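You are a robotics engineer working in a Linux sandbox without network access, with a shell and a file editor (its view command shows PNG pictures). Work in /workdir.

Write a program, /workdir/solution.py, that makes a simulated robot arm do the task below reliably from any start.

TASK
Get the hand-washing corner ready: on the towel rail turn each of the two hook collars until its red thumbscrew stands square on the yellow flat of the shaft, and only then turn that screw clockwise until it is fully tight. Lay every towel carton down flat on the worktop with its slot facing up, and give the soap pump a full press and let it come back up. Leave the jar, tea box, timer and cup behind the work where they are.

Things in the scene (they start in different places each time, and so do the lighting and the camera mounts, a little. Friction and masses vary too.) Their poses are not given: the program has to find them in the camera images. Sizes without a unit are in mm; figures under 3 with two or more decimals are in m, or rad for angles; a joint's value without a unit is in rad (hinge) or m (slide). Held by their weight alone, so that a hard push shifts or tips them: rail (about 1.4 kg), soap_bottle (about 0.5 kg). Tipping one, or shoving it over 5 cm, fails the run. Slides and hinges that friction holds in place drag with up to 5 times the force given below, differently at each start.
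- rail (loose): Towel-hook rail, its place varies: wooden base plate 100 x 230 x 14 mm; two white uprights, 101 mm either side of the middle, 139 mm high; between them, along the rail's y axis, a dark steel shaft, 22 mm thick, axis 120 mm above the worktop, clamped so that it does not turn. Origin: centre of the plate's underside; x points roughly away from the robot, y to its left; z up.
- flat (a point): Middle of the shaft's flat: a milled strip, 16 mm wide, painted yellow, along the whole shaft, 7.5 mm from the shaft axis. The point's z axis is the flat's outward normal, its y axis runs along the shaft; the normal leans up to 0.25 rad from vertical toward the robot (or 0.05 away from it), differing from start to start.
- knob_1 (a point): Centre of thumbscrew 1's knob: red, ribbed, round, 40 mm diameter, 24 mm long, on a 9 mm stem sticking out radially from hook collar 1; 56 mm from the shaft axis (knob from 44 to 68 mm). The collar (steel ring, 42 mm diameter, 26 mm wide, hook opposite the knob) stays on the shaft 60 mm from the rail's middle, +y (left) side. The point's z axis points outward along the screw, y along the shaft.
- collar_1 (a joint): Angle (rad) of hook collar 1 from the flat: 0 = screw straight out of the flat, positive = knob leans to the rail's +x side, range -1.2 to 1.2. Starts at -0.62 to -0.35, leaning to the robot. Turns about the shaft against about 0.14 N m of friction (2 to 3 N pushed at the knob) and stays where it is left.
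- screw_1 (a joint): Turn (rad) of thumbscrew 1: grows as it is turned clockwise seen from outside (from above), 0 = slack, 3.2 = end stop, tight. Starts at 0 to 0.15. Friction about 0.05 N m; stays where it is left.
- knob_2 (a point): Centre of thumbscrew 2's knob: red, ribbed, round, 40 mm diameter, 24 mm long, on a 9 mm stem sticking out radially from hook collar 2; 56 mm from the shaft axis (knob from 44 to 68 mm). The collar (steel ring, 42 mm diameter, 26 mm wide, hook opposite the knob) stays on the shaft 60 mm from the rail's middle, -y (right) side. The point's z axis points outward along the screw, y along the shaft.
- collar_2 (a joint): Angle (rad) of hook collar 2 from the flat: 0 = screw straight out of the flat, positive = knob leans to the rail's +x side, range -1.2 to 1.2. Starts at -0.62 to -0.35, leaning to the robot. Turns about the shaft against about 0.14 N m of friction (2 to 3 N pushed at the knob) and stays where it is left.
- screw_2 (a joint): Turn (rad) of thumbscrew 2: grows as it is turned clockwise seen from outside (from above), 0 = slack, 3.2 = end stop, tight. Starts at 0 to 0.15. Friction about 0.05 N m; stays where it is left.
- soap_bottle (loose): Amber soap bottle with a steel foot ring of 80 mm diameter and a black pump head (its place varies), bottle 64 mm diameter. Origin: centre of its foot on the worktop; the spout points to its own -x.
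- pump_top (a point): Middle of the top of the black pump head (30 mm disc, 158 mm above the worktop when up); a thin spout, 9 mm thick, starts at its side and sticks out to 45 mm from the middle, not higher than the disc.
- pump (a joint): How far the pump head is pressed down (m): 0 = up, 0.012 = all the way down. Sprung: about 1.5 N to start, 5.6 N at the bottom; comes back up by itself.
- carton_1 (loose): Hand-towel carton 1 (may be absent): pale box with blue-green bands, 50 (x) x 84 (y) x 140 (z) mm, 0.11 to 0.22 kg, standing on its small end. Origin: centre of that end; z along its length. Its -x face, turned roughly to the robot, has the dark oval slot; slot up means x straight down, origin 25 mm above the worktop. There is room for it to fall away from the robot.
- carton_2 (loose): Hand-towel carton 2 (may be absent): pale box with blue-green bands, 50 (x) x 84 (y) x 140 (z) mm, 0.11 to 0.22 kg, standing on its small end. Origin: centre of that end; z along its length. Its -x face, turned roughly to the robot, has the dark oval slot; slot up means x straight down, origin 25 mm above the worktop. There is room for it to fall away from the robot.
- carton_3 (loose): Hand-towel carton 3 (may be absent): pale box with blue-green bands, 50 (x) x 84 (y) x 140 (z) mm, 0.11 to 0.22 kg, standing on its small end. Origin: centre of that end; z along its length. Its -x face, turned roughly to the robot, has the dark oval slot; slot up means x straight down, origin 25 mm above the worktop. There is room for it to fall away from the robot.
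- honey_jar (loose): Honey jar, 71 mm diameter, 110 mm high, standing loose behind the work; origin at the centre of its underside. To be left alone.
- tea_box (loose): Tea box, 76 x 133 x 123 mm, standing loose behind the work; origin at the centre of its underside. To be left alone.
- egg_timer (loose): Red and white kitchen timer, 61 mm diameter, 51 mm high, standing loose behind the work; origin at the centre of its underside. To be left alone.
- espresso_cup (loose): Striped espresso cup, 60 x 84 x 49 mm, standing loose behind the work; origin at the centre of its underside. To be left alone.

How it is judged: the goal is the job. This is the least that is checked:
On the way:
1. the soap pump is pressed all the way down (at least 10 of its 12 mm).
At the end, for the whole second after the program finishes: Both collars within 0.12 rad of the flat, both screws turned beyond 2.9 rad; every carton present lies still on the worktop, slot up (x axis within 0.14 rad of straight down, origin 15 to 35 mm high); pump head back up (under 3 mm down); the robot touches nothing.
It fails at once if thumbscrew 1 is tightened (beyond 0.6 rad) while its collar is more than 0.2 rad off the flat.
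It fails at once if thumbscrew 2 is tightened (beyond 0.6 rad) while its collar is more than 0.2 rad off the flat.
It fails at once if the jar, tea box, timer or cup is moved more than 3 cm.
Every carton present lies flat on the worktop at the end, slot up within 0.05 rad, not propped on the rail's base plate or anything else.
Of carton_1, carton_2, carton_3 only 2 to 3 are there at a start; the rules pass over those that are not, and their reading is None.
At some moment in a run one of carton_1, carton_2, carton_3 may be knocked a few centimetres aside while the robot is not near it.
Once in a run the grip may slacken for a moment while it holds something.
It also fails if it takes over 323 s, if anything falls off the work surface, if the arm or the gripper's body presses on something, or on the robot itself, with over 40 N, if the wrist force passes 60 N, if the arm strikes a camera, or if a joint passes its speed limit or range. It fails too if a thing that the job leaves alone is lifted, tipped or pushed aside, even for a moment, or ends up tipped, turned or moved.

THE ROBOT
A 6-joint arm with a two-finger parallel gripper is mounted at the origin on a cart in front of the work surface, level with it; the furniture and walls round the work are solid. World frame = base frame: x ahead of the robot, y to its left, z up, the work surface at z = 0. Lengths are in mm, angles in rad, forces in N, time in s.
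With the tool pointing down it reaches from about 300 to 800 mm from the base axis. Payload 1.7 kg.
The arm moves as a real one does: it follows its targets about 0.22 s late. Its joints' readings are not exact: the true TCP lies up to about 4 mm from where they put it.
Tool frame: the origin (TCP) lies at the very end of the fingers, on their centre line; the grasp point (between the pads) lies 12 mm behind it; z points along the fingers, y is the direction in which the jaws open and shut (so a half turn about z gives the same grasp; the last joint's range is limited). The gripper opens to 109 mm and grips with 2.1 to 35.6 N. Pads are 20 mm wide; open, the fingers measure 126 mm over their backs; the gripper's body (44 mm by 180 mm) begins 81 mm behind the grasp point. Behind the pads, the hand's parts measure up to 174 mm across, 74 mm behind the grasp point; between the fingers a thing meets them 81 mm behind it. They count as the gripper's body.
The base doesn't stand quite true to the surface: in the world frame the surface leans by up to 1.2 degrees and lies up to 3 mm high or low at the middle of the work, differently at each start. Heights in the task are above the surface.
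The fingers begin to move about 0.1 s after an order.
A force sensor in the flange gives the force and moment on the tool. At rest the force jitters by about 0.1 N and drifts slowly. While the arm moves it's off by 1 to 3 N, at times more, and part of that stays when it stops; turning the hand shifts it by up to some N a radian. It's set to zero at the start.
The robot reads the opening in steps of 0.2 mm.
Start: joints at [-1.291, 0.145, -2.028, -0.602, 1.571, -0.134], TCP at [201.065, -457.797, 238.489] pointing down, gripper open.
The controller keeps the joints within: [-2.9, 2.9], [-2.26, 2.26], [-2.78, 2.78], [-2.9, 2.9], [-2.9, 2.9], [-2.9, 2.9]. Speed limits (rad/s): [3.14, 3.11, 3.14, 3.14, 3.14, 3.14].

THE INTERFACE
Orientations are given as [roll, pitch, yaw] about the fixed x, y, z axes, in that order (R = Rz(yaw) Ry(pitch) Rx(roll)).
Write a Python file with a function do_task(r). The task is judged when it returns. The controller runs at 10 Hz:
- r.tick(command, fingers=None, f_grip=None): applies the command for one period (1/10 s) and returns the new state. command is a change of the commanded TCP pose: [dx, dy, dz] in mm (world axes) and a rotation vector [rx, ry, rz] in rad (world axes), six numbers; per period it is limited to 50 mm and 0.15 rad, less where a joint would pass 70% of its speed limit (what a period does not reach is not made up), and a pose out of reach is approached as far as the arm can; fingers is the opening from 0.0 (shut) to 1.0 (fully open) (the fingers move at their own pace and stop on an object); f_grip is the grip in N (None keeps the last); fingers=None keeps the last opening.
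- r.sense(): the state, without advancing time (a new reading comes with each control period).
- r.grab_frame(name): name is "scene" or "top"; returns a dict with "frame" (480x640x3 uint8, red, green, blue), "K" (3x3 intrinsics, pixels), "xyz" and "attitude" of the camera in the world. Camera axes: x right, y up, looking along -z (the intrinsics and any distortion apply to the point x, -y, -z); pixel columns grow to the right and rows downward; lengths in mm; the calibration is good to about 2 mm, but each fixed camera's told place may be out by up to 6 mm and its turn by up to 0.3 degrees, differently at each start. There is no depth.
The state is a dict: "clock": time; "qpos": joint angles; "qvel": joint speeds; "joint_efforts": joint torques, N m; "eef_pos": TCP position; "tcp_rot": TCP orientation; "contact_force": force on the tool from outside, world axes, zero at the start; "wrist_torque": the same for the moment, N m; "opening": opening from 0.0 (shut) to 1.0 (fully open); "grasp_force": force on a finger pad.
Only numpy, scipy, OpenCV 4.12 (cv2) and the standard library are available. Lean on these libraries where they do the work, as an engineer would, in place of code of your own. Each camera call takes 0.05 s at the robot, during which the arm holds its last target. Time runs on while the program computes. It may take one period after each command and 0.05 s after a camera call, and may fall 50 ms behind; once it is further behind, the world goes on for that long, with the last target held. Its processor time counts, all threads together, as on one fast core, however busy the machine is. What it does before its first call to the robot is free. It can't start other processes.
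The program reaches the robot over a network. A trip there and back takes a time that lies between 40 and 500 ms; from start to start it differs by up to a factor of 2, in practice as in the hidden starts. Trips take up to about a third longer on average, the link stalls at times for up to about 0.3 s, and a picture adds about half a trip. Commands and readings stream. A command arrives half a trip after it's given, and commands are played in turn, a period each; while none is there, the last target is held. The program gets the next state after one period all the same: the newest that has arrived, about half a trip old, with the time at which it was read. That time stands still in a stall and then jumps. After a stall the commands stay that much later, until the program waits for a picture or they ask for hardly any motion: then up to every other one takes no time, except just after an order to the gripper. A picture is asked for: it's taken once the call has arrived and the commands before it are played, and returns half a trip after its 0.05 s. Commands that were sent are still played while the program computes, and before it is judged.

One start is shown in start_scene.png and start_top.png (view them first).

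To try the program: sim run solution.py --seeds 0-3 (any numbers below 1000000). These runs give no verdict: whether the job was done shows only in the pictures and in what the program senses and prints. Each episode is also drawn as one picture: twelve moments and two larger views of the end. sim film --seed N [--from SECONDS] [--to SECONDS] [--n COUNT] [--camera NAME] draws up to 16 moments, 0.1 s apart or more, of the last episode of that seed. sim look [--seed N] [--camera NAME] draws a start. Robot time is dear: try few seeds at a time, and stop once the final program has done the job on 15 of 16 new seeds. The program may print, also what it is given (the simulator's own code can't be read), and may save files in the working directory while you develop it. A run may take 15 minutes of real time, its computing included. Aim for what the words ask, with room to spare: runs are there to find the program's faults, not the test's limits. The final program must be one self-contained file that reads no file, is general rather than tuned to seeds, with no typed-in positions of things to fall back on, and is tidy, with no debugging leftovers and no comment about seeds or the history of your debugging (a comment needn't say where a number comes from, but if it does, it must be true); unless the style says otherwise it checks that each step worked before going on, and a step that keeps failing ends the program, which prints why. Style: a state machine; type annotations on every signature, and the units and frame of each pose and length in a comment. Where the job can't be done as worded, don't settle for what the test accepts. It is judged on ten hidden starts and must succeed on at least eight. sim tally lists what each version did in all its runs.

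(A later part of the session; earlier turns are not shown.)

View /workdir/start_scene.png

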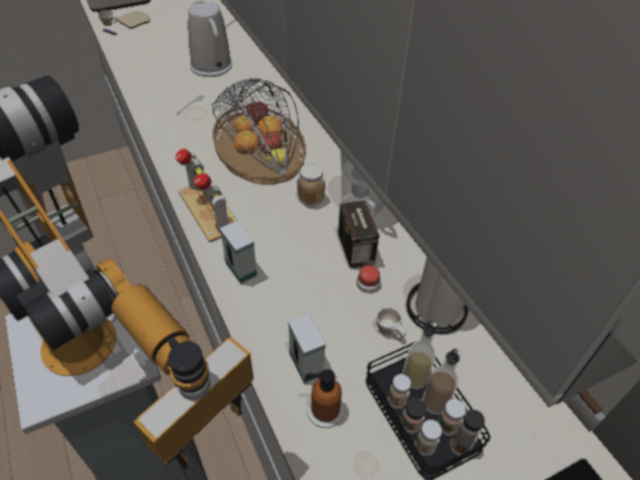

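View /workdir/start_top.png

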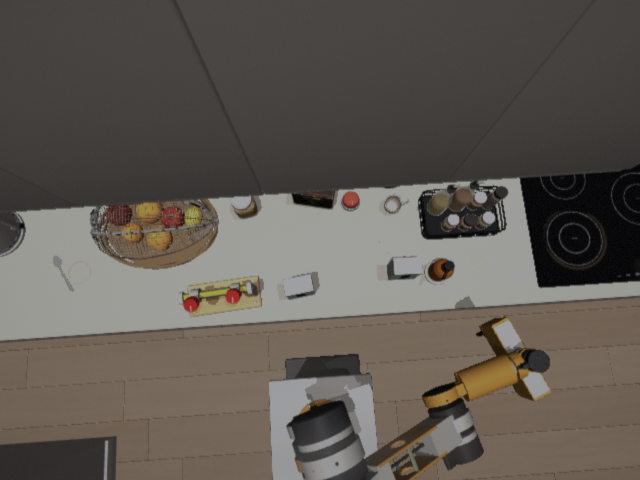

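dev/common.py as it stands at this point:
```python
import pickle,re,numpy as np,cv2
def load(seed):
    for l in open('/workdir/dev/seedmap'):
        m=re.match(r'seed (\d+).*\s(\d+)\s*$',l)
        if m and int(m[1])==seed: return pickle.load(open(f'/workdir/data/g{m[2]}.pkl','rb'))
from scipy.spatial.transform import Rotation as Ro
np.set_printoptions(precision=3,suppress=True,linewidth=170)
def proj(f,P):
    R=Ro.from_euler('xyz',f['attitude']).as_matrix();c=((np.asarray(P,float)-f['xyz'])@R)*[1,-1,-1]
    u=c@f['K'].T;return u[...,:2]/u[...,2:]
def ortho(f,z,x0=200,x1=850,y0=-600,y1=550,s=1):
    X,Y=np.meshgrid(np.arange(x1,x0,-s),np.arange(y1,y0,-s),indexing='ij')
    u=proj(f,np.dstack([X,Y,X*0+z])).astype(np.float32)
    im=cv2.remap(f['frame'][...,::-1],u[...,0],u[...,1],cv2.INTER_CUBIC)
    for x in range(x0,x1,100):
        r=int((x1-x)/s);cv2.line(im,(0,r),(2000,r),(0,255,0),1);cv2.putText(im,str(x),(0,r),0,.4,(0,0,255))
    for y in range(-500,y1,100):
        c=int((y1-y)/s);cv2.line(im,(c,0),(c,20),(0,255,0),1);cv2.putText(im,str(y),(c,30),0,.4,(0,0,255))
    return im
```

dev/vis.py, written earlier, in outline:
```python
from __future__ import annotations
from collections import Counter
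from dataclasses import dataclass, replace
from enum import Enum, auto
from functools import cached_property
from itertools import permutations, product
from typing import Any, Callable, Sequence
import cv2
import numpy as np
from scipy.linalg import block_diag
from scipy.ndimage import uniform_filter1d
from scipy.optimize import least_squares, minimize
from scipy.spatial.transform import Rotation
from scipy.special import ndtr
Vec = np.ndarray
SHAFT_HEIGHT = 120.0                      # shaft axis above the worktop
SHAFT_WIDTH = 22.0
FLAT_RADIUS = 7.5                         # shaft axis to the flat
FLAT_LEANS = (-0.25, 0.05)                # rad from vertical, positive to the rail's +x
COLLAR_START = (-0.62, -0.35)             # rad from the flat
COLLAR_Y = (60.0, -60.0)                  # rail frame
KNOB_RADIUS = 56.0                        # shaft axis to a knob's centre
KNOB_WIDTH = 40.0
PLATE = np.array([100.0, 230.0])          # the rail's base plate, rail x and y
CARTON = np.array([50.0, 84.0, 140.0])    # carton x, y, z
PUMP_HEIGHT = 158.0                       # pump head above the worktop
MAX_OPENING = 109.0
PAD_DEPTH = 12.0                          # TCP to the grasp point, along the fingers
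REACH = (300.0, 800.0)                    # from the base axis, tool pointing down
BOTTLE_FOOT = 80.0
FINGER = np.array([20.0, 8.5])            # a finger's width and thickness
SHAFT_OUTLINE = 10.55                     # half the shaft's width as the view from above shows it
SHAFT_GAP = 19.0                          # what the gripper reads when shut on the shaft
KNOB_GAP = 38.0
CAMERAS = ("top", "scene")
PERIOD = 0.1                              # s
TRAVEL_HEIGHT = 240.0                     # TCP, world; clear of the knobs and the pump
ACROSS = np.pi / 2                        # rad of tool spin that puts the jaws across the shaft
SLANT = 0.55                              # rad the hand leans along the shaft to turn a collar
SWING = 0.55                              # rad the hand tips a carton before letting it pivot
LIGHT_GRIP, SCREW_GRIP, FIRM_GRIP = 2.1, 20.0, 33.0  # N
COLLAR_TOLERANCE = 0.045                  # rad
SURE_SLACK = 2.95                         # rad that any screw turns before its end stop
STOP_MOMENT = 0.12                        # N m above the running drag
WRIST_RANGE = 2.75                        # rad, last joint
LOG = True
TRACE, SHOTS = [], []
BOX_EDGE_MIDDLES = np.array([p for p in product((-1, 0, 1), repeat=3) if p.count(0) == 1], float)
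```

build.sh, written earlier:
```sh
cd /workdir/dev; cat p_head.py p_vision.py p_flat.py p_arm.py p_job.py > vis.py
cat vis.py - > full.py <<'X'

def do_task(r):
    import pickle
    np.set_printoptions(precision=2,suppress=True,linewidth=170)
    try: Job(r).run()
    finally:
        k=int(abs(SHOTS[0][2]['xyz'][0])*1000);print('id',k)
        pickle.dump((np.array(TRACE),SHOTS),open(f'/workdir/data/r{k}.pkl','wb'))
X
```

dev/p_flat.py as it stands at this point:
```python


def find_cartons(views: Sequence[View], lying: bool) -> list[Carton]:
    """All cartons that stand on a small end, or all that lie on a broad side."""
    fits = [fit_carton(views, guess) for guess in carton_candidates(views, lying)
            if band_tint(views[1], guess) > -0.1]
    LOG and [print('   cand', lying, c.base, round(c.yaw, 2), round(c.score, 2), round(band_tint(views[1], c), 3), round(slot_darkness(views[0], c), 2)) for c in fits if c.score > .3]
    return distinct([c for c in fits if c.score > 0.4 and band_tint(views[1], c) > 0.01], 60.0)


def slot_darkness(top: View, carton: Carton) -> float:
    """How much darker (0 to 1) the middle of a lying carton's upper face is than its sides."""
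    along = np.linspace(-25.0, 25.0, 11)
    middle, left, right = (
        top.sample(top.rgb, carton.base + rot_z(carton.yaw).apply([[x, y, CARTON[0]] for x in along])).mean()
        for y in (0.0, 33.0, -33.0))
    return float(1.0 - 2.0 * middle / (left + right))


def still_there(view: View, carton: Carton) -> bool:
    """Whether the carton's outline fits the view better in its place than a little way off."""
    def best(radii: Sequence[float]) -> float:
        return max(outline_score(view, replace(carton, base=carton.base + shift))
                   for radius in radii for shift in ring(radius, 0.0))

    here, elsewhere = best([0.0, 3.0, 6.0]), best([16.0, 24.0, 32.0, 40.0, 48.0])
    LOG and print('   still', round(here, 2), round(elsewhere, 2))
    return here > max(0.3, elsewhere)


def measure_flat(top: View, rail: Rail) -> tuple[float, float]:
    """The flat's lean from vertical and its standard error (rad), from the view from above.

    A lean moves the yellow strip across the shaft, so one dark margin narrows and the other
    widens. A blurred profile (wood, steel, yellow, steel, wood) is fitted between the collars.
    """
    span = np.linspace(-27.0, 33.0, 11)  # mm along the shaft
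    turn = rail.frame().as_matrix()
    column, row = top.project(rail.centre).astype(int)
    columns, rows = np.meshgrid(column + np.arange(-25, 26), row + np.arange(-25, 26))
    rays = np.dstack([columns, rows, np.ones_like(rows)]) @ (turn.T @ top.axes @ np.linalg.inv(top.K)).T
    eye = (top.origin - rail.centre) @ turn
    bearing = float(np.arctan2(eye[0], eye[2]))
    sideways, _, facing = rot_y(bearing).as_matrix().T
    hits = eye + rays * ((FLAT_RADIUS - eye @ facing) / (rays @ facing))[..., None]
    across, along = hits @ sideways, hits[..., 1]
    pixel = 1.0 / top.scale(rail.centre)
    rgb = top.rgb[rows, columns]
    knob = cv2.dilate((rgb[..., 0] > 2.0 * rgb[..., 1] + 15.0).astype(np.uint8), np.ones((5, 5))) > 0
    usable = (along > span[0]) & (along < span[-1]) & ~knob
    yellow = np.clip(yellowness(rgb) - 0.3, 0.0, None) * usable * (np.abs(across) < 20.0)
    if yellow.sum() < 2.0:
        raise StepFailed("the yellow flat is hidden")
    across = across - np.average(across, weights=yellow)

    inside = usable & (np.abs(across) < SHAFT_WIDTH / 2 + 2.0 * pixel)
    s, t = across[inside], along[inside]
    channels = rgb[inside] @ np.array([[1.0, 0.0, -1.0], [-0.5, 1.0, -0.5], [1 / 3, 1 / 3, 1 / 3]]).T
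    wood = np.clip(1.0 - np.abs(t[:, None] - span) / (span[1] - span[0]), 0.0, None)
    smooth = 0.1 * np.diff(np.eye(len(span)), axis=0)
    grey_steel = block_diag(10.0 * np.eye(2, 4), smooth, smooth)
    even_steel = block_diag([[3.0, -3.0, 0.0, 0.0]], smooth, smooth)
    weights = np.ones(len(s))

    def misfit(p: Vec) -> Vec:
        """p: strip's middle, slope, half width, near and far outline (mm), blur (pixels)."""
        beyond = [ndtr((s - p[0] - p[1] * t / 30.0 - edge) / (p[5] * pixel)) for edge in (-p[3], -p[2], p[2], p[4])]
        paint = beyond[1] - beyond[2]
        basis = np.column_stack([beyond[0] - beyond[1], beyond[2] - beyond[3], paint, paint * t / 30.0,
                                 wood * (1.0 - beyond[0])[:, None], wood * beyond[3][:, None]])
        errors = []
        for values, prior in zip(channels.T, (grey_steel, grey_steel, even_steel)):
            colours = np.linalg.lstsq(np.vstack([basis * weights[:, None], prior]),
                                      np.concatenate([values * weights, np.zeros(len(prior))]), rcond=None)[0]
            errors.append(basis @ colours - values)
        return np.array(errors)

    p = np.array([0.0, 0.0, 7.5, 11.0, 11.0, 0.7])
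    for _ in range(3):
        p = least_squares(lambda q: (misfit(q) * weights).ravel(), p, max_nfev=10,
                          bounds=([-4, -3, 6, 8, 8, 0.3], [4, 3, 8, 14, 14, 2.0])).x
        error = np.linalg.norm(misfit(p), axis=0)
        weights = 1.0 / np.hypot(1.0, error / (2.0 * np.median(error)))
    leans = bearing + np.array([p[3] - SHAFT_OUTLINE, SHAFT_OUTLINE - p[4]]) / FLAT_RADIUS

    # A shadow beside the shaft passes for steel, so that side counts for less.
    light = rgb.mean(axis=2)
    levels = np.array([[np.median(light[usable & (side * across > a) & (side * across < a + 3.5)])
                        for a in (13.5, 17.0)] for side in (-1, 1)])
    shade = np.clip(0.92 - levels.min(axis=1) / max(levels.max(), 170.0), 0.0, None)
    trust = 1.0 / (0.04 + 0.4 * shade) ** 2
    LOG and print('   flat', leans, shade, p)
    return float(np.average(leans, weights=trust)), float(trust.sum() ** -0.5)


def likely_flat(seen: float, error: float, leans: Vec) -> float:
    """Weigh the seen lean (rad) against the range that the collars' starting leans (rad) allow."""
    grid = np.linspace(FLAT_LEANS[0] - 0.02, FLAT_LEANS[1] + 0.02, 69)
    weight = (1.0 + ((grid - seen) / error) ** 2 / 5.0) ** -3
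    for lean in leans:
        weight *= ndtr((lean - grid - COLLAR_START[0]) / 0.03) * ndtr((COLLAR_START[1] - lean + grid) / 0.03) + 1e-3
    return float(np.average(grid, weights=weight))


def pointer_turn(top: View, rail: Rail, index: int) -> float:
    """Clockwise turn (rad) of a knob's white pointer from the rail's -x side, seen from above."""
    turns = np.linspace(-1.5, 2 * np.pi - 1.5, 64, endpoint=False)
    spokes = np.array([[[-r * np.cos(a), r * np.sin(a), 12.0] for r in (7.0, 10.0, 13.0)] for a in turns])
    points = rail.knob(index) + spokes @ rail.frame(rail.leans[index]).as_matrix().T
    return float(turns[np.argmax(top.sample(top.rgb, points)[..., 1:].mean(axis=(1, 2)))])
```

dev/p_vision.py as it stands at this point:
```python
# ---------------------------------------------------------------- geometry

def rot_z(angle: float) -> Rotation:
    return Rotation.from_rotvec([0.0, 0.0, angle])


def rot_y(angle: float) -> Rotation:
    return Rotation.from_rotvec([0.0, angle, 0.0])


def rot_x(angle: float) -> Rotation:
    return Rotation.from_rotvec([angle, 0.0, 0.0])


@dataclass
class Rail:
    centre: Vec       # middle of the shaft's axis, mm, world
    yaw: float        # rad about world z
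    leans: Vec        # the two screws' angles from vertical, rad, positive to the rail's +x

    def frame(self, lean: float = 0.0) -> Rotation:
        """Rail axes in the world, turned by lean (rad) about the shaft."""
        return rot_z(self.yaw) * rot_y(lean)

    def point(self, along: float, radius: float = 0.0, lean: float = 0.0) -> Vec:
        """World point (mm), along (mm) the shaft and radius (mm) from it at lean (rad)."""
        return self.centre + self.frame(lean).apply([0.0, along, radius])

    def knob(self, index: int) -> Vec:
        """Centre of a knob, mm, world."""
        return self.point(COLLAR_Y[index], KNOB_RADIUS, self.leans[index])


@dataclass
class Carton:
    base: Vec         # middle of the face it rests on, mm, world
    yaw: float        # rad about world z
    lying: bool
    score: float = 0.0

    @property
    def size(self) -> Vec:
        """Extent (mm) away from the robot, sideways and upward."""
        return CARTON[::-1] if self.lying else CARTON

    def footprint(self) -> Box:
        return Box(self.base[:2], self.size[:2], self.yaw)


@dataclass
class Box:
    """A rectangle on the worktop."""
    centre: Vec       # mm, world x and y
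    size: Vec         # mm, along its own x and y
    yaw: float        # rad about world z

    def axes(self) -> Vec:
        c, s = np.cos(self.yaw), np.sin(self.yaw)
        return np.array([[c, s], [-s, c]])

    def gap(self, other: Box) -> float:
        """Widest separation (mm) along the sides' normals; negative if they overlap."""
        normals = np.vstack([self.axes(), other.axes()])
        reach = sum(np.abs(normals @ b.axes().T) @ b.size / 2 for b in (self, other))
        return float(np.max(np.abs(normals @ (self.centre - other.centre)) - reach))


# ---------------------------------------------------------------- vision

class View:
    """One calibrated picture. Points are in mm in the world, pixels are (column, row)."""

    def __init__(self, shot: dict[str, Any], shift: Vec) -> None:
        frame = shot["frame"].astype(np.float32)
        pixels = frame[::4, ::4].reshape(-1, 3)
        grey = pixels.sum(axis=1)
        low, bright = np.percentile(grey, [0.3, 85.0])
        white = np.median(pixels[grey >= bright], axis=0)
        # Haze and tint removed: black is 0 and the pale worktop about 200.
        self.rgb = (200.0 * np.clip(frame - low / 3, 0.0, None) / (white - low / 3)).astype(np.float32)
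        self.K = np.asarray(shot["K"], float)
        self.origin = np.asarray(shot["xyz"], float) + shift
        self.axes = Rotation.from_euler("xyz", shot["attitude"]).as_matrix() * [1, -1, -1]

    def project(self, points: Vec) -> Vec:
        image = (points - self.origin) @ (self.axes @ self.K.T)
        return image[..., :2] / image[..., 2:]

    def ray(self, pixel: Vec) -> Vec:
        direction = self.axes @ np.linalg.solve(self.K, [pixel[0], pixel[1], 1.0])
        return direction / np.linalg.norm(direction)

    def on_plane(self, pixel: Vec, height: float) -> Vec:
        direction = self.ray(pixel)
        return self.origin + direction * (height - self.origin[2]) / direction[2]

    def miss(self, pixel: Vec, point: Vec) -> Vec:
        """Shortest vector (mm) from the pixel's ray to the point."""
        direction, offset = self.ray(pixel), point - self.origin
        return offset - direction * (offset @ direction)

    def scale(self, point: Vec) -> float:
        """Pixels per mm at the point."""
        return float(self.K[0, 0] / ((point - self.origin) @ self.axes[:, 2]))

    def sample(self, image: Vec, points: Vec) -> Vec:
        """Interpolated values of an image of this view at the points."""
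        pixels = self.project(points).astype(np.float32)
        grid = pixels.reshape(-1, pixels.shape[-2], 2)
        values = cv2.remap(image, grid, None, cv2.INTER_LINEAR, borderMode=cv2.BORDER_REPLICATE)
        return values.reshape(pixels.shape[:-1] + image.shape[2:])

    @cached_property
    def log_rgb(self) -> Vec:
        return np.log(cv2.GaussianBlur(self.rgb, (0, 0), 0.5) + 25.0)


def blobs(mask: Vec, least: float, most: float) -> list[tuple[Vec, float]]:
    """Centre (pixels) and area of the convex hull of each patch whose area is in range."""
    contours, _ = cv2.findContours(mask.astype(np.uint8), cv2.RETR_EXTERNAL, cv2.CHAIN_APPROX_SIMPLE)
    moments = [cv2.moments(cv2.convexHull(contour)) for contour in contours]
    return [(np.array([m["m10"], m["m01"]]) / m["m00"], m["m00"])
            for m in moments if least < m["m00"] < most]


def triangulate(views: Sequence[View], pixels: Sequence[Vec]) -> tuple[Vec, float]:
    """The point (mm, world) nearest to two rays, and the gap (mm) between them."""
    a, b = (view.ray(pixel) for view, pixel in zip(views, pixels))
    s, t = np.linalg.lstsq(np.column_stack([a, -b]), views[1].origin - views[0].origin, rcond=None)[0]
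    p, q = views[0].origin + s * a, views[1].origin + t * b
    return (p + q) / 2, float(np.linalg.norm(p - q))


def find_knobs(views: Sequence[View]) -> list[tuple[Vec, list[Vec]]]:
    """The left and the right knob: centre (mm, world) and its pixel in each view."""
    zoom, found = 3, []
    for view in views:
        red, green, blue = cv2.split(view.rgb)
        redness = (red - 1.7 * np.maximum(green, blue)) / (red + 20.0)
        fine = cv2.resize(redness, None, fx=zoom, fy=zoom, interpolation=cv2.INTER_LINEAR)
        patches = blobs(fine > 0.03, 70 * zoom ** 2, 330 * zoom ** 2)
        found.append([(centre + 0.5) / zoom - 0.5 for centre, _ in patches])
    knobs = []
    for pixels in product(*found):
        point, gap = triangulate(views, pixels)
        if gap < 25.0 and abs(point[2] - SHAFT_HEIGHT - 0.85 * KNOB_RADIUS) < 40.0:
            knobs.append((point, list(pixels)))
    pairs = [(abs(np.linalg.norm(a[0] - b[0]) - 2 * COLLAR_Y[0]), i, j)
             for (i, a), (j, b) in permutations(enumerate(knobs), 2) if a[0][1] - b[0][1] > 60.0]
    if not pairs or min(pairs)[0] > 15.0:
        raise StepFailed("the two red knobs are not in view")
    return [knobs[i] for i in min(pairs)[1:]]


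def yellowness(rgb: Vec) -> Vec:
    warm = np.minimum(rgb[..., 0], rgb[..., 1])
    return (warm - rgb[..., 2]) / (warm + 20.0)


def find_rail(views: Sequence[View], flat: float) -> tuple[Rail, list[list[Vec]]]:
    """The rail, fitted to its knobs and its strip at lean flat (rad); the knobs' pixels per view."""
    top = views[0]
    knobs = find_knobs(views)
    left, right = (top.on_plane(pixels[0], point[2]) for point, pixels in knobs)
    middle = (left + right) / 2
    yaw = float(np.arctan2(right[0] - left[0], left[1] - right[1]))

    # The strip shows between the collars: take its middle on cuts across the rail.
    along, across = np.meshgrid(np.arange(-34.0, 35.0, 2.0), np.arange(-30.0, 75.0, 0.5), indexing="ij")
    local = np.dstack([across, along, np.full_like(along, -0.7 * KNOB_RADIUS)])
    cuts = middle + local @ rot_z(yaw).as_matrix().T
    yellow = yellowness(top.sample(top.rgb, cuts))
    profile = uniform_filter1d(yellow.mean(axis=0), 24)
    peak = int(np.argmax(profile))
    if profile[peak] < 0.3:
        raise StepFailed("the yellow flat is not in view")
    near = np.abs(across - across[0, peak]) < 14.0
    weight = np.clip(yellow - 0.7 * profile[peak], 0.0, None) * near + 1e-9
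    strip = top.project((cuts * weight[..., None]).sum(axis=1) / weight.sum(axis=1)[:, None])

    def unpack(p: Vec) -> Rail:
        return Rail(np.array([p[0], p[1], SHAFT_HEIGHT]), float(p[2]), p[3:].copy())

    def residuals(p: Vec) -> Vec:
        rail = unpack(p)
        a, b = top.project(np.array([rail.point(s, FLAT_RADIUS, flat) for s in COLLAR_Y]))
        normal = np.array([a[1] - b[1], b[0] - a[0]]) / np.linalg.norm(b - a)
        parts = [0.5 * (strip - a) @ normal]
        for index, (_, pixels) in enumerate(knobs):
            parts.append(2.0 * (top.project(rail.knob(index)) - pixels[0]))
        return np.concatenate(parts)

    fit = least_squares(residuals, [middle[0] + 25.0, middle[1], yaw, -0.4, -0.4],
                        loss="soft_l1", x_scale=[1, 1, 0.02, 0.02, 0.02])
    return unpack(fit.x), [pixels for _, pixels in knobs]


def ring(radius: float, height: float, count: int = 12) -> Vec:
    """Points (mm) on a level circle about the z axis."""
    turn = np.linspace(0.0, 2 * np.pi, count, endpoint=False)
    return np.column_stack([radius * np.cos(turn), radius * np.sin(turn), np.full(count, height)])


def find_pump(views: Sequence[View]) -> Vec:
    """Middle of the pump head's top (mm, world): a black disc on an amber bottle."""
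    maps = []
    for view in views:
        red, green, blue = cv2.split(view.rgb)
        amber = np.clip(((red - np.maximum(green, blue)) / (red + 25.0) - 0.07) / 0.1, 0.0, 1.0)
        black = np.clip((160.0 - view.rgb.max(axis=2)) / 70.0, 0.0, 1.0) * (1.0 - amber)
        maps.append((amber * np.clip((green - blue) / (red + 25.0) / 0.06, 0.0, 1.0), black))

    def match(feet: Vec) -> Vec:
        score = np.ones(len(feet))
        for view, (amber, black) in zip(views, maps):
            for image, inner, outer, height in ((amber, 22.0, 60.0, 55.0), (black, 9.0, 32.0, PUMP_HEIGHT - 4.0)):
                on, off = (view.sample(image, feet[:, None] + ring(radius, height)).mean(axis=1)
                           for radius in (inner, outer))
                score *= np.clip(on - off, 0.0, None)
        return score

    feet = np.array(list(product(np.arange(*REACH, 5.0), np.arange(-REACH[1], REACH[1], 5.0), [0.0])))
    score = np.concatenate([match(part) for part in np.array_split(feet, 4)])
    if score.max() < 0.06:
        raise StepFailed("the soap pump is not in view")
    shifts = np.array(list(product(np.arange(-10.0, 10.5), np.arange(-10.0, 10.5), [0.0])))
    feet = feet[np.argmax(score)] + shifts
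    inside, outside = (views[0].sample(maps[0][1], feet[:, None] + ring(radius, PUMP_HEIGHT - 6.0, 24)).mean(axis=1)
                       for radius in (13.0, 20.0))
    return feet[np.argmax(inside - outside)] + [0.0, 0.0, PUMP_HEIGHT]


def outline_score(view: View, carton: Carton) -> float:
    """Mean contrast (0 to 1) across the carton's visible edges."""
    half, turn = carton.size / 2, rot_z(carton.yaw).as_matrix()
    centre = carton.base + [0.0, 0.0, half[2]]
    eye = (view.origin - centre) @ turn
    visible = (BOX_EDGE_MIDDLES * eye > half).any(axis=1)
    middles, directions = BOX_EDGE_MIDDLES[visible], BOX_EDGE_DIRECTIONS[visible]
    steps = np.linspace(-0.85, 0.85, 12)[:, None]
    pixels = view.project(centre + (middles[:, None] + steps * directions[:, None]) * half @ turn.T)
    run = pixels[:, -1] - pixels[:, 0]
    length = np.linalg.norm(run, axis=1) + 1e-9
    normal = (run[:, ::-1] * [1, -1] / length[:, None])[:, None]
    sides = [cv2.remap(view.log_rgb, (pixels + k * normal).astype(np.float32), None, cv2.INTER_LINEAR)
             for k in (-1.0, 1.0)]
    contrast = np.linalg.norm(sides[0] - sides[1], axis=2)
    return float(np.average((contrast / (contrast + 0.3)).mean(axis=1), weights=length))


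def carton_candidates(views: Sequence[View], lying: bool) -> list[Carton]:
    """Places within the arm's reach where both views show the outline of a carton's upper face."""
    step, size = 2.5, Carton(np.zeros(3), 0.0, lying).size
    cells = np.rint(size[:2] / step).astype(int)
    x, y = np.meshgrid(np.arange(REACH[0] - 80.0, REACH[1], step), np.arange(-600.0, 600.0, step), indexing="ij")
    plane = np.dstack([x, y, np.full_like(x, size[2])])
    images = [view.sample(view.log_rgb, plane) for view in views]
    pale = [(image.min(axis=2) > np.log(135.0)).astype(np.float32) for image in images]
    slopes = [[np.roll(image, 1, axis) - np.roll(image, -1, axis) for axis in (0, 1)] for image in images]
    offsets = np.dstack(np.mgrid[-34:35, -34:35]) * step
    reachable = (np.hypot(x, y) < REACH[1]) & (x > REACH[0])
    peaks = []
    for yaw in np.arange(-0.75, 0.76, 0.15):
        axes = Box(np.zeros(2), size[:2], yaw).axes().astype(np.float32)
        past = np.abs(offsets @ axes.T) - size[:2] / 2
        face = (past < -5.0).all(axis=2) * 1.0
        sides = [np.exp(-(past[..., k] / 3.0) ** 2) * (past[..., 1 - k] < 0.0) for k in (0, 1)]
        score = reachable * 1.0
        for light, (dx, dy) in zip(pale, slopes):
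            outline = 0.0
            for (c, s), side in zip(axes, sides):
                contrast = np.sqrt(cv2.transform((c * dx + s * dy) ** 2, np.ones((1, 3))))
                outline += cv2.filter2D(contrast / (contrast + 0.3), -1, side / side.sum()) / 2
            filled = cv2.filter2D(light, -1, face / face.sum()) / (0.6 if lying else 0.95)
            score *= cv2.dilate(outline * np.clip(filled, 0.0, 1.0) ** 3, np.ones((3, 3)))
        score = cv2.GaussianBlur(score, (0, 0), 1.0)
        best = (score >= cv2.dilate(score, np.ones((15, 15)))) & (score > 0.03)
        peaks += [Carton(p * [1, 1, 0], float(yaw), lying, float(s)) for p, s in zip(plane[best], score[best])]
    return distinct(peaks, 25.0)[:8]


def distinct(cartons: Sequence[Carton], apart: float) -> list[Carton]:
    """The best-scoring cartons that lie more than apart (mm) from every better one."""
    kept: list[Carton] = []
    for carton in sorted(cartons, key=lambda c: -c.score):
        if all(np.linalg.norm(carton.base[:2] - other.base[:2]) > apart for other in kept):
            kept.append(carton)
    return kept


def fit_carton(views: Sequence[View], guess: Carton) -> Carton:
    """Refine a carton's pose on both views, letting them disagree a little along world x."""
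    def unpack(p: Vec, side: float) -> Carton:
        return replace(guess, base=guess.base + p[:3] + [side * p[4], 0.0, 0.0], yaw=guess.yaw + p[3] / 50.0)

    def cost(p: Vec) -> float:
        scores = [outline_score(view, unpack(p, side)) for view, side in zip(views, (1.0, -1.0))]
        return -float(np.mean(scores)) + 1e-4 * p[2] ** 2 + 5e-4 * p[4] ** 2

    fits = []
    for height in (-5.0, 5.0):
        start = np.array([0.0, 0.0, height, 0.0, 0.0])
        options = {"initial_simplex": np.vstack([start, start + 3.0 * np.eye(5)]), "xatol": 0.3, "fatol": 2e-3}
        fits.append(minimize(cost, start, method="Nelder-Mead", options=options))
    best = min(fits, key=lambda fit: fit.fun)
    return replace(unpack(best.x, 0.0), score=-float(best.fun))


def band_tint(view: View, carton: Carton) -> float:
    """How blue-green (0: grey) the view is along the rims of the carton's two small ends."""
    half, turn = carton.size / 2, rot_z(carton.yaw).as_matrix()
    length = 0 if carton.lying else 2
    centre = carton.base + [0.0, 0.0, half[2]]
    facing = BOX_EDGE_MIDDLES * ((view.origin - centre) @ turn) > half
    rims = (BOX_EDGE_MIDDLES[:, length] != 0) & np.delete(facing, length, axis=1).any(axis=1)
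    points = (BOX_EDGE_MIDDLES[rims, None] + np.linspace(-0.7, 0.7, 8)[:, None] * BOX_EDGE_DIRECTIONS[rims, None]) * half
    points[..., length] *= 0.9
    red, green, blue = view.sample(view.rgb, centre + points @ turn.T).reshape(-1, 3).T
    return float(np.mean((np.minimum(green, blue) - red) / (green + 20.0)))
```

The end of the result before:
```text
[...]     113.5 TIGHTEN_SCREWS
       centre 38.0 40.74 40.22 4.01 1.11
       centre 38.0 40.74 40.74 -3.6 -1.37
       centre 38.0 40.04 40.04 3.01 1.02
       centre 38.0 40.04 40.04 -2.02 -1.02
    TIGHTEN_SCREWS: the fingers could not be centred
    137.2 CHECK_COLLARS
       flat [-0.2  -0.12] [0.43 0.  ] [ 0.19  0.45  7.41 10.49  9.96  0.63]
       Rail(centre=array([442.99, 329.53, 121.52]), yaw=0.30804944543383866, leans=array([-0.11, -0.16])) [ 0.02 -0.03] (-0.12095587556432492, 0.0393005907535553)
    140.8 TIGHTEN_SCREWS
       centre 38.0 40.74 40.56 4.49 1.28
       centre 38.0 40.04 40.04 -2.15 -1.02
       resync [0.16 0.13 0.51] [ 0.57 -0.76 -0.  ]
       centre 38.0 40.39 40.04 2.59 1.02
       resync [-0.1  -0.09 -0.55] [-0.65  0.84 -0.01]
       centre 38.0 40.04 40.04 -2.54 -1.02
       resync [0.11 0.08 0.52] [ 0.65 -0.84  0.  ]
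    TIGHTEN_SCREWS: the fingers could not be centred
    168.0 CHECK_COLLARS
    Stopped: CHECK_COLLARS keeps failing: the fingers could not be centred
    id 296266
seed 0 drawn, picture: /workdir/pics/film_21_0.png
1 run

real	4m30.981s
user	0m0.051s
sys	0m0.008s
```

```bash
cd /workdir; sim film --seed 0 --from 5 --to 10 --n 12; cat > dev/tr.py <<'E'
import sys,pickle,numpy as np
np.set_printoptions(precision=2,suppress=True,linewidth=200)
T,S=pickle.load(open(f'/workdir/data/r{sys.argv[1]}.pkl','rb'))
a,b=map(float,sys.argv[2:4]);st=int(sys.argv[4]) if len(sys.argv)>4 else 1
for r in T[(T[:,0]>=a)&(T[:,0]<=b)][::st]:print(round(r[0],1),r[1:4].round(1),r[7:10].round(1),r[10:13],r[13:15].round(1),r[15:])
E
python3 dev/tr.py 296266 57 71 2; python3 - <<'E'
import pickle,cv2,numpy as np
T,S=pickle.load(open('/workdir/data/r296266.pkl','rb'))
print([(round(s[0]),s[1]) for s in S])
t=[s[2]['frame'][170:340,150:500,::-1] for s in S if s[1]==0]
cv2.imwrite('/workdir/pics/a.png',cv2.resize(np.vstack([t[1],t[2],t[-1]]),None,fx=3.5,fy=3.5,interpolation=cv2.INTER_CUBIC))
E
ls -t pics | head -3
```

View /workdir/pics/a.png

View /workdir/pics/part_3_0.png

```text
picture: /workdir/pics/part_3_0.png
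57.0 [413.1 375.2 167.2] [ -4.  -11.    2.5] [-0.09  0.29 -0.06] [68.  0.] [ 0.82  0.5  -1.78 -0.52  1.04 -0.97]
57.2 [413.6 375.8 168. ] [ -3.6 -11.2   2.5] [-0.1   0.27 -0.04] [70.  0.] [ 0.82  0.5  -1.78 -0.52  1.04 -0.97]
57.4 [413.7 375.8 168.2] [ -3.4 -10.9   1.7] [-0.08  0.27 -0.06] [70.  0.] [ 0.82  0.5  -1.78 -0.52  1.04 -0.97]
57.6 [412.8 377.1 171.1] [ -3.5 -11.4   1. ] [-0.09  0.28 -0.06] [70.  0.] [ 0.82  0.5  -1.76 -0.49  1.04 -0.96]
57.8 [407.9 388.1 190.6] [ -3.7 -11.1   2.7] [-0.08  0.27 -0.05] [70.  0.] [ 0.84  0.48 -1.72 -0.41  1.04 -0.94]
58.0 [404.1 394.9 202.9] [ -3.7 -10.4   2.3] [-0.08  0.27 -0.06] [70.  0.] [ 0.85  0.46 -1.68 -0.36  1.05 -0.93]
58.2 [402.5 396.1 209.7] [ -3.6 -11.4   2. ] [-0.08  0.28 -0.05] [70.  0.] [ 0.86  0.45 -1.67 -0.33  1.05 -0.92]
58.4 [402.8 396.  222.7] [ -3.4 -10.4   2.3] [-0.08  0.25 -0.04] [70.  0.] [ 0.86  0.43 -1.66 -0.31  1.04 -0.92]
58.6 [401.8 381.5 225.5] [-4.1 -9.8  2.4] [-0.06  0.32 -0.06] [70.  0.] [ 0.86  0.38 -1.79 -0.47  1.   -0.92]
58.8 [400.2 347.2 224.5] [ -3.5 -10.1   1.5] [-0.09  0.41 -0.13] [70.  0.] [ 0.85  0.34 -2.06 -0.85  0.91 -0.92]
59.0 [399.2 315.7 226.1] [ -4.3 -10.8   1.8] [-0.13  0.46 -0.18] [70.  0.] [ 0.84  0.37 -2.27 -1.26  0.83 -0.95]
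59.2 [396.  290.7 221.8] [ -3.6 -10.9  -0. ] [-0.12  0.53 -0.24] [70.  0.] [ 0.82  0.47 -2.4  -1.59  0.78 -0.99]
59.4 [395.4 285.2 210. ] [ -3.7 -11.1   0. ] [-0.13  0.51 -0.23] [70.  0.] [ 0.82  0.55 -2.43 -1.74  0.77 -0.99]
59.6 [394.9 283.7 190.4] [ -3.8 -11.3  -0.2] [-0.1   0.55 -0.22] [70.  0.] [ 0.82  0.64 -2.44 -1.83  0.76 -1.  ]
59.8 [394.9 281.5 185.3] [ -3.9 -10.4   0.3] [-0.12  0.52 -0.21] [70.  0.] [ 0.82  0.66 -2.44 -1.87  0.76 -1.  ]
60.0 [395.  280.4 183.9] [ -3.1 -11.1  -0.7] [-0.12  0.51 -0.22] [70.  0.] [ 0.82  0.67 -2.45 -1.87  0.76 -1.  ]
60.2 [394.9 279.9 183.1] [ -3.6 -10.7  -0. ] [-0.11  0.53 -0.22] [70.  0.] [ 0.82  0.67 -2.45 -1.88  0.76 -1.  ]
60.4 [394.9 279.8 182.8] [ -3.6 -10.4  -0.3] [-0.11  0.54 -0.21] [70.  0.] [ 0.82  0.67 -2.45 -1.88  0.76 -1.  ]
60.6 [394.9 279.8 182.8] [ -3.4 -10.7  -0.2] [-0.11  0.52 -0.21] [70.  0.] [ 0.82  0.67 -2.45 -1.88  0.76 -1.  ]
60.8 [394.8 279.7 182.7] [ -3.8 -11.1  -0.1] [-0.12  0.53 -0.22] [70.  0.] [ 0.82  0.67 -2.45 -1.88  0.76 -1.  ]
61.0 [394.8 279.7 182.7] [ -3.5 -10.8  -0.2] [-0.13  0.53 -0.22] [70.  0.] [ 0.82  0.67 -2.45 -1.88  0.76 -1.  ]
61.2 [394.8 279.7 182.7] [ -3.5 -11.2  -0.1] [-0.12  0.52 -0.22] [70.  0.] [ 0.82  0.67 -2.45 -1.88  0.76 -1.  ]
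61.4 [394.9 279.3 183.6] [ -4.5 -10.4   0.3] [-0.11  0.53 -0.21] [70.  0.] [ 0.82  0.67 -2.45 -1.89  0.76 -1.  ]
61.6 [394. 274. 184.] [ -3.1 -10.4  -0.5] [-0.09  0.53 -0.2 ] [70.  0.] [ 0.81  0.7  -2.47 -1.96  0.75 -1.01]
61.8 [392.9 268.8 183.2] [ -3.3 -10.   -1.1] [-0.09  0.55 -0.22] [70.  0.] [ 0.81  0.74 -2.48 -2.03  0.74 -1.02]
62.0 [392.9 268.4 184.5] [ -2.6 -10.   -0.6] [-0.1   0.53 -0.2 ] [70.  0.] [ 0.81  0.74 -2.48 -2.04  0.74 -1.02]
62.2 [394.  266.8 183.2] [ -4.4 -10.6  -0. ] [-0.1   0.57 -0.22] [70.  0.] [ 0.8   0.75 -2.48 -2.06  0.74 -1.03]
62.4 [398.3 264.4 178.5] [ -4.2 -10.7   0.3] [-0.12  0.56 -0.25] [70.  0.] [ 0.79  0.78 -2.48 -2.09  0.75 -1.04]
62.6 [407.3 261.1 170.9] [ -4.4 -10.5   0.5] [-0.11  0.55 -0.23] [70.  0.] [ 0.77  0.83 -2.45 -2.13  0.75 -1.07]
62.8 [412.6 259.  166.8] [ -4.3 -11.6  -0.5] [-0.12  0.57 -0.25] [70.  0.] [ 0.76  0.85 -2.44 -2.16  0.76 -1.09]
63.0 [421.6 254.9 158.7] [ -4.8 -11.    0.7] [-0.11  0.56 -0.24] [70.  0.] [ 0.74  0.9  -2.42 -2.21  0.77 -1.11]
63.2 [424.2 253.7 156.6] [ -4.  -10.8  -0.2] [-0.11  0.55 -0.23] [70.  0.] [ 0.73  0.91 -2.41 -2.22  0.77 -1.12]
63.4 [424.7 253.7 156.7] [ -3.8 -10.5   0.2] [-0.11  0.54 -0.24] [70.  0.] [ 0.73  0.91 -2.41 -2.22  0.77 -1.13]
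63.6 [424.8 253.7 156.4] [ -3.7 -11.   -0.1] [-0.12  0.56 -0.23] [70.  0.] [ 0.73  0.91 -2.41 -2.22  0.77 -1.13]
63.8 [424.8 253.6 156.3] [ -3.8 -11.1  -0.2] [-0.13  0.55 -0.24] [70.  0.] [ 0.73  0.92 -2.41 -2.22  0.77 -1.13]
64.0 [424.8 253.6 156.3] [ -4.  -11.1  -0.1] [-0.12  0.55 -0.24] [70.  0.] [ 0.73  0.92 -2.41 -2.22  0.77 -1.13]
64.2 [424.8 253.6 156.3] [ -3.8 -11.2  -0.3] [-0.13  0.55 -0.24] [66.6  0. ] [ 0.73  0.92 -2.41 -2.22  0.77 -1.13]
64.4 [424.8 253.6 156.3] [ -3.9 -11.2   0. ] [-0.13  0.55 -0.24] [58.8  0. ] [ 0.73  0.92 -2.41 -2.22  0.77 -1.13]
64.6 [424.8 253.6 156.3] [ -3.9 -11.1  -0.2] [-0.13  0.54 -0.24] [50.8  0. ] [ 0.73  0.92 -2.41 -2.22  0.77 -1.13]
64.8 [425.  253.7 156.7] [ -2.4 -11.1   1.8] [-0.23  0.09 -0.11] [42.5  1.3] [ 0.73  0.92 -2.41 -2.22  0.77 -1.13]
65.0 [425.2 253.8 157.1] [ -3.4 -11.5   3. ] [-0.37 -0.08 -0.27] [39.9 10. ] [ 0.73  0.92 -2.41 -2.22  0.77 -1.13]
65.2 [425.2 253.8 157.2] [ -3.1 -11.5   2.8] [-0.37 -0.17 -0.24] [39.5 33. ] [ 0.73  0.92 -2.41 -2.22  0.77 -1.13]
65.4 [425.2 253.8 157.2] [ -2.9 -11.5   3. ] [-0.38 -0.19 -0.25] [39.5 33. ] [ 0.73  0.92 -2.41 -2.22  0.77 -1.13]
65.6 [425.2 253.8 157.1] [ -3.1 -11.4   3.1] [-0.36 -0.18 -0.23] [39.5 33. ] [ 0.73  0.92 -2.41 -2.22  0.77 -1.13]
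65.8 [425.4 253.7 157.1] [ -9.7 -11.6  10.7] [-0.63 -0.53 -0.58] [39.5 33. ] [ 0.73  0.91 -2.41 -2.21  0.77 -1.13]
66.0 [426.3 253.9 157.7] [ -9.6 -12.5   9.8] [-0.84 -0.52 -0.76] [39.5 33. ] [ 0.72  0.89 -2.41 -2.17  0.78 -1.13]
66.2 [427.5 254.2 158.7] [ -8.5 -12.3   9.8] [-0.78 -0.54 -0.64] [39.5 33. ] [ 0.72  0.84 -2.41 -2.1   0.79 -1.13]
66.4 [428.8 254.6 159.9] [ -6.6 -12.    9. ] [-0.69 -0.62 -0.46] [39.5 33. ] [ 0.71  0.79 -2.4  -2.01  0.81 -1.13]
66.6 [430.1 255.  160.9] [ -8.8 -12.2  10.2] [-0.87 -0.38 -0.64] [39.5 33. ] [ 0.71  0.74 -2.4  -1.92  0.83 -1.13]
66.8 [431.7 255.5 162.1] [-11.1 -13.5  12.2] [-1.15 -0.15 -0.88] [39.5 33. ] [ 0.7   0.69 -2.38 -1.82  0.84 -1.13]
67.0 [433.2 255.9 163. ] [-10.4 -13.9  12.4] [-1.22 -0.2  -0.84] [39.5 33. ] [ 0.69  0.65 -2.37 -1.73  0.86 -1.13]
67.2 [435.  256.4 164. ] [-11.1 -14.5  14.9] [-1.45 -0.04 -0.95] [39.5 33. ] [ 0.69  0.61 -2.35 -1.63  0.88 -1.13]
67.4 [436.6 256.9 164.9] [-10.7 -14.4  14.2] [-1.51 -0.07 -0.89] [39.5 33. ] [ 0.68  0.57 -2.33 -1.54  0.89 -1.14]
67.6 [438.4 257.4 165.8] [ -9.9 -14.9  14.1] [-1.59 -0.06 -0.82] [39.5 33. ] [ 0.67  0.54 -2.3  -1.45  0.91 -1.14]
67.8 [439.8 257.8 166.4] [-11.4 -15.3  16.2] [-1.82  0.16 -0.96] [39.5 33. ] [ 0.67  0.51 -2.28 -1.38  0.92 -1.15]
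68.0 [442.  258.5 167.2] [-13.3 -15.7  16.6] [-2.    0.34 -0.99] [39.5 33. ] [ 0.66  0.48 -2.24 -1.27  0.93 -1.15]
68.2 [443.6 259.  167.8] [-11.7 -16.4  17.5] [-2.07  0.27 -0.89] [39.5 33. ] [ 0.65  0.47 -2.22 -1.2   0.95 -1.16]
68.4 [445.4 259.6 168.4] [-11.1 -16.   17.4] [-2.11  0.3  -0.83] [39.5 33. ] [ 0.65  0.45 -2.18 -1.11  0.96 -1.17]
68.6 [447.5 260.3 168.9] [-10.9 -15.8  18.4] [-2.19  0.38 -0.82] [39.5 33. ] [ 0.64  0.44 -2.14 -1.02  0.97 -1.17]
68.8 [449.3 260.8 169.3] [-11.9 -16.   18.9] [-2.31  0.51 -0.82] [39.5 33. ] [ 0.64  0.43 -2.11 -0.95  0.99 -1.18]
69.0 [451.1 261.4 169.7] [-10.3 -16.2  19.1] [-2.31  0.59 -0.78] [39.5 33. ] [ 0.63  0.42 -2.07 -0.87  1.   -1.19]
69.2 [452.  261.6 169.8] [-10.5 -16.4  19.1] [-2.33  0.64 -0.74] [39.5 33. ] [ 0.63  0.42 -2.05 -0.84  1.01 -1.19]
69.4 [452.1 261.7 169.8] [-10.6 -15.7  18.9] [-2.26  0.57 -0.71] [39.5 33. ] [ 0.63  0.42 -2.05 -0.83  1.01 -1.19]
69.6 [452.2 261.7 169.8] [-10.3 -15.8  18.6] [-2.26  0.54 -0.68] [39.5 33. ] [ 0.63  0.42 -2.04 -0.83  1.01 -1.19]
69.8 [452.2 261.7 169.8] [-10.4 -15.6  18.6] [-2.27  0.54 -0.68] [39.5 33. ] [ 0.63  0.42 -2.04 -0.83  1.01 -1.19]
70.0 [452.1 261.7 169.8] [ -5.2 -15.1  11.7] [-1.57  0.08 -0.42] [39.9  6.9] [ 0.63  0.42 -2.04 -0.83  1.01 -1.19]
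70.2 [450.5 262.  167.9] [ -2.7 -11.1   2.4] [-0.09  0.26 -0.04] [59.3  0. ] [ 0.63  0.42 -2.04 -0.82  1.01 -1.19]
70.4 [450.2 261.7 167.5] [ -3.2 -10.8   2.4] [-0.1   0.26 -0.05] [69.9  0. ] [ 0.63  0.42 -2.04 -0.82  1.01 -1.19]
70.6 [450.2 261.8 168.3] [ -3.  -10.8   2.8] [-0.1   0.26 -0.04] [70.  0.] [ 0.63  0.42 -2.04 -0.82  1.01 -1.19]
70.8 [447.8 261.5 171.5] [ -3.3 -11.9   1. ] [-0.13  0.27 -0.05] [70.  0.] [ 0.63  0.41 -2.04 -0.79  1.01 -1.19]
[(0, 0), (0, 1), (3, 1), (11, 1), (19, 1), (28, 0), (28, 1), (75, 0), (75, 1), (90, 0), (90, 1), (113, 0), (113, 1), (141, 0), (141, 1)]
a.png
part_3_0.png
film_21_0.png
```

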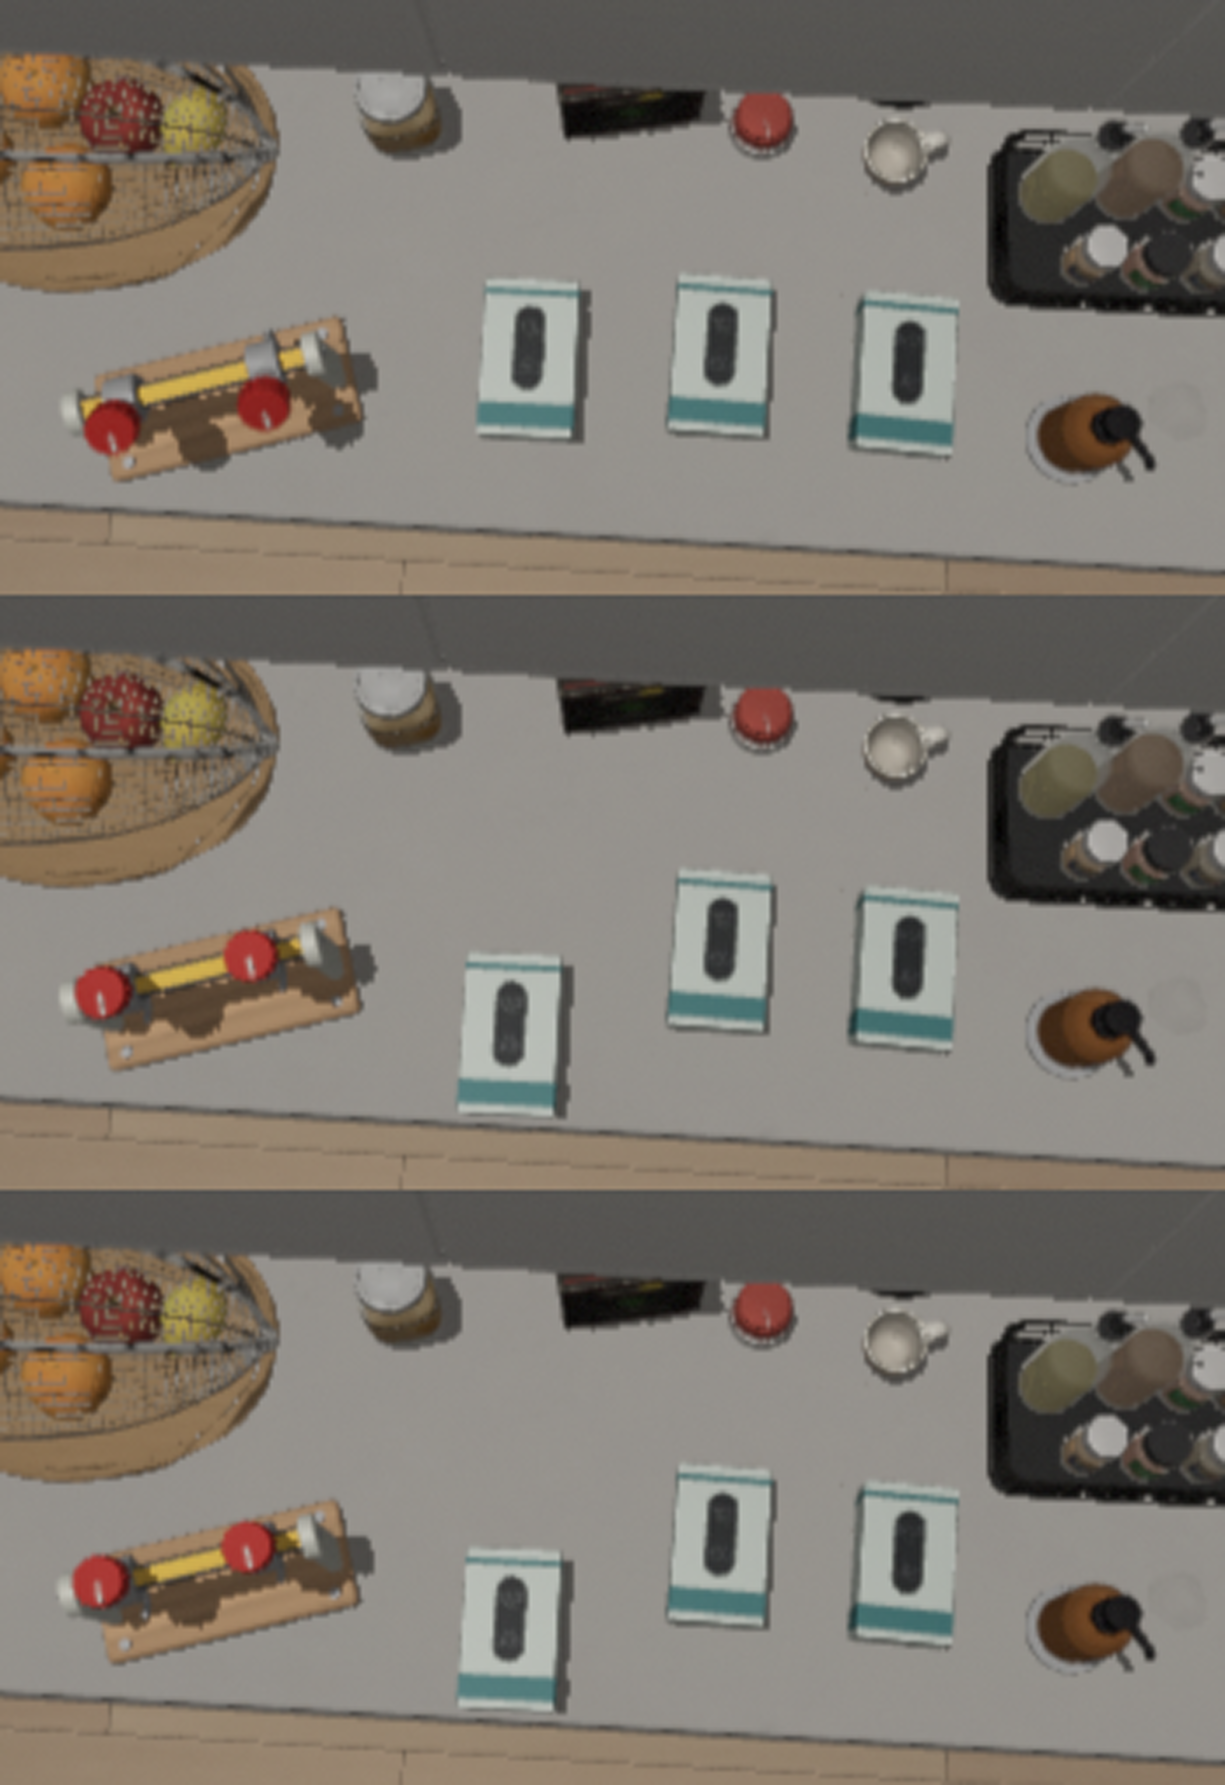

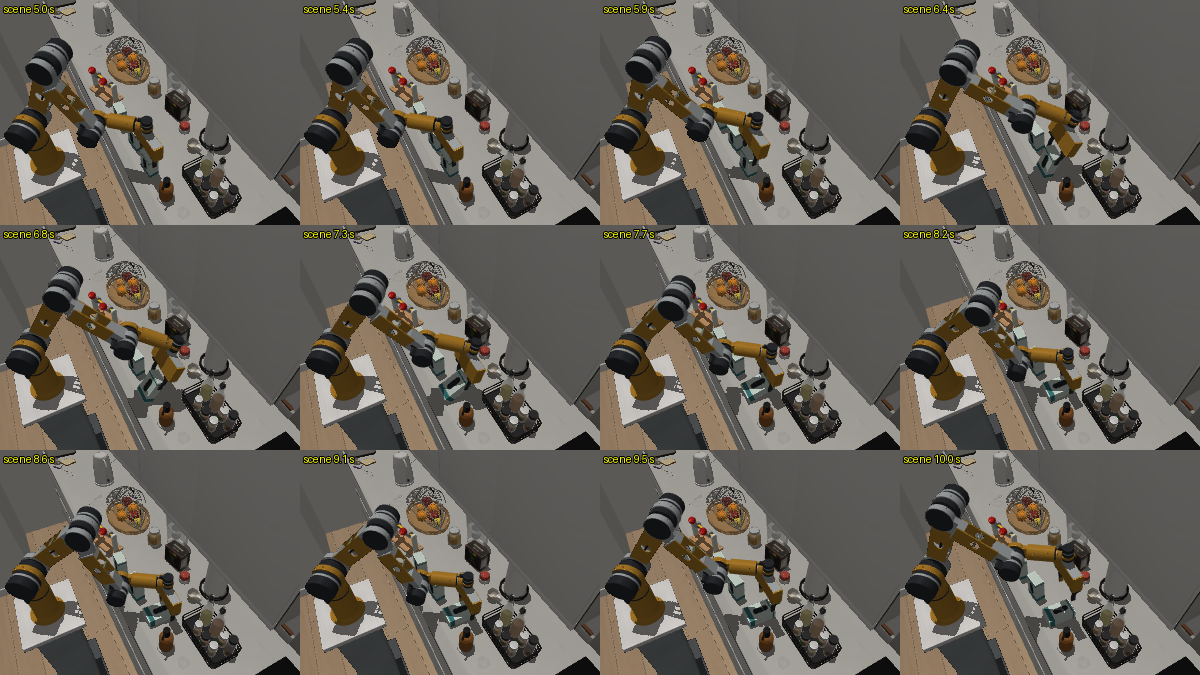

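```bash
cd /workdir/dev; python3 - <<'E'
s=open('p_flat.py').read()
s=s.replace("""paint, paint * t / 30.0,
                                 wood * (1.0 - beyond[0])[:, None], wood * beyond[3][:, None]])""","""
                                 *(knots * part[:, None] for part in (1.0 - beyond[0], paint, beyond[3]))])""")
s=s.replace("beyond[2] - beyond[3], \n","beyond[2] - beyond[3],\n")
s=s.replace("    wood = np.clip","    knots = np.clip").replace("10.0 * np.eye(2, 4), smooth, smooth","10.0 * np.eye(2), smooth, smooth, smooth").replace("[[3.0, -3.0, 0.0, 0.0]], smooth, smooth","[[3.0, -3.0]], smooth, smooth, smooth")
s=s.replace("    LOG and print('   flat', leans, shade, p)\n","    global PP;PP=p\n")
open('p_flat.py','w').write(s)
E
sh build.sh; cat > ty.py <<'E'
from common import *
import vis
from vis import *
class Pl(Carton):
    size=np.array([100,230,14.])
def plate(V,r):
    f=lambda p:-outline_score(V,Pl(np.array([r.centre[0]+p[0],r.centre[1]+p[1],0]),r.yaw+p[2]/100,False))
    o=min((minimize(f,s,method='Nelder-Mead',options=dict(initial_simplex=np.vstack([s,s+2*np.eye(3)]),xatol=.05)) for s in np.array([[0,0,-3.],[0,0,3.]])),key=lambda o:o.fun)
    return r.yaw+o.x[2]/100
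T,S=pickle.load(open('/workdir/data/r296266.pkl','rb'))
D=[(load(i)['top'],load(i)['scene']) for i in range(16)]+[(a[2],b[2]) for a,b in zip(S,S[1:]) if a[1]==0]
for i,d in enumerate(D):
    V=[View(f,np.zeros(3)) for f in d];r,px=find_rail(V,-.1);l,e=measure_flat(V[0],r)
    print(i,np.array([r.yaw,r.yaw-vis.PP[1]/30,plate(V[0],r),plate(V[1],r)]),round(l,3))
E
OMP_NUM_THREADS=1 python3 ty.py
```

```text
0 [0.305 0.296 0.298 0.3  ] -0.095
1 [0.369 0.368 0.369 0.373] -0.075
2 [-0.089 -0.102 -0.082 -0.103] -0.103
3 [0.173 0.17  0.168 0.175] -0.223
4 [-0.114 -0.108 -0.114 -0.109] -0.035
5 [ 0.01   0.006 -0.001 -0.   ] -0.102
6 [0.066 0.06  0.061 0.066] 0.054
7 [-0.011 -0.025 -0.02  -0.03 ] -0.148
8 [-0.094 -0.097 -0.098 -0.104] 0.025
9 [0.279 0.273 0.278 0.255] -0.039
10 [-0.074 -0.074 -0.083 -0.078] -0.012
11 [-0.149 -0.133 -0.1   -0.125] -0.177
12 [0.131 0.141 0.138 0.139] -0.003
13 [ 0.003 -0.012 -0.009 -0.01 ] -0.189
14 [0.327 0.331 0.33  0.313] -0.063
15 [-0.121 -0.125 -0.123 -0.125] -0.069
16 [0.305 0.297 0.3   0.303] -0.094
17 [0.305 0.296 0.298 0.304] -0.095
18 [0.331 0.286 0.294 0.287] -0.12
19 [0.28  0.294 0.301 0.29 ] -0.102
20 [0.311 0.296 0.301 0.29 ] -0.085
21 [0.332 0.293 0.295 0.287] -0.127
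```

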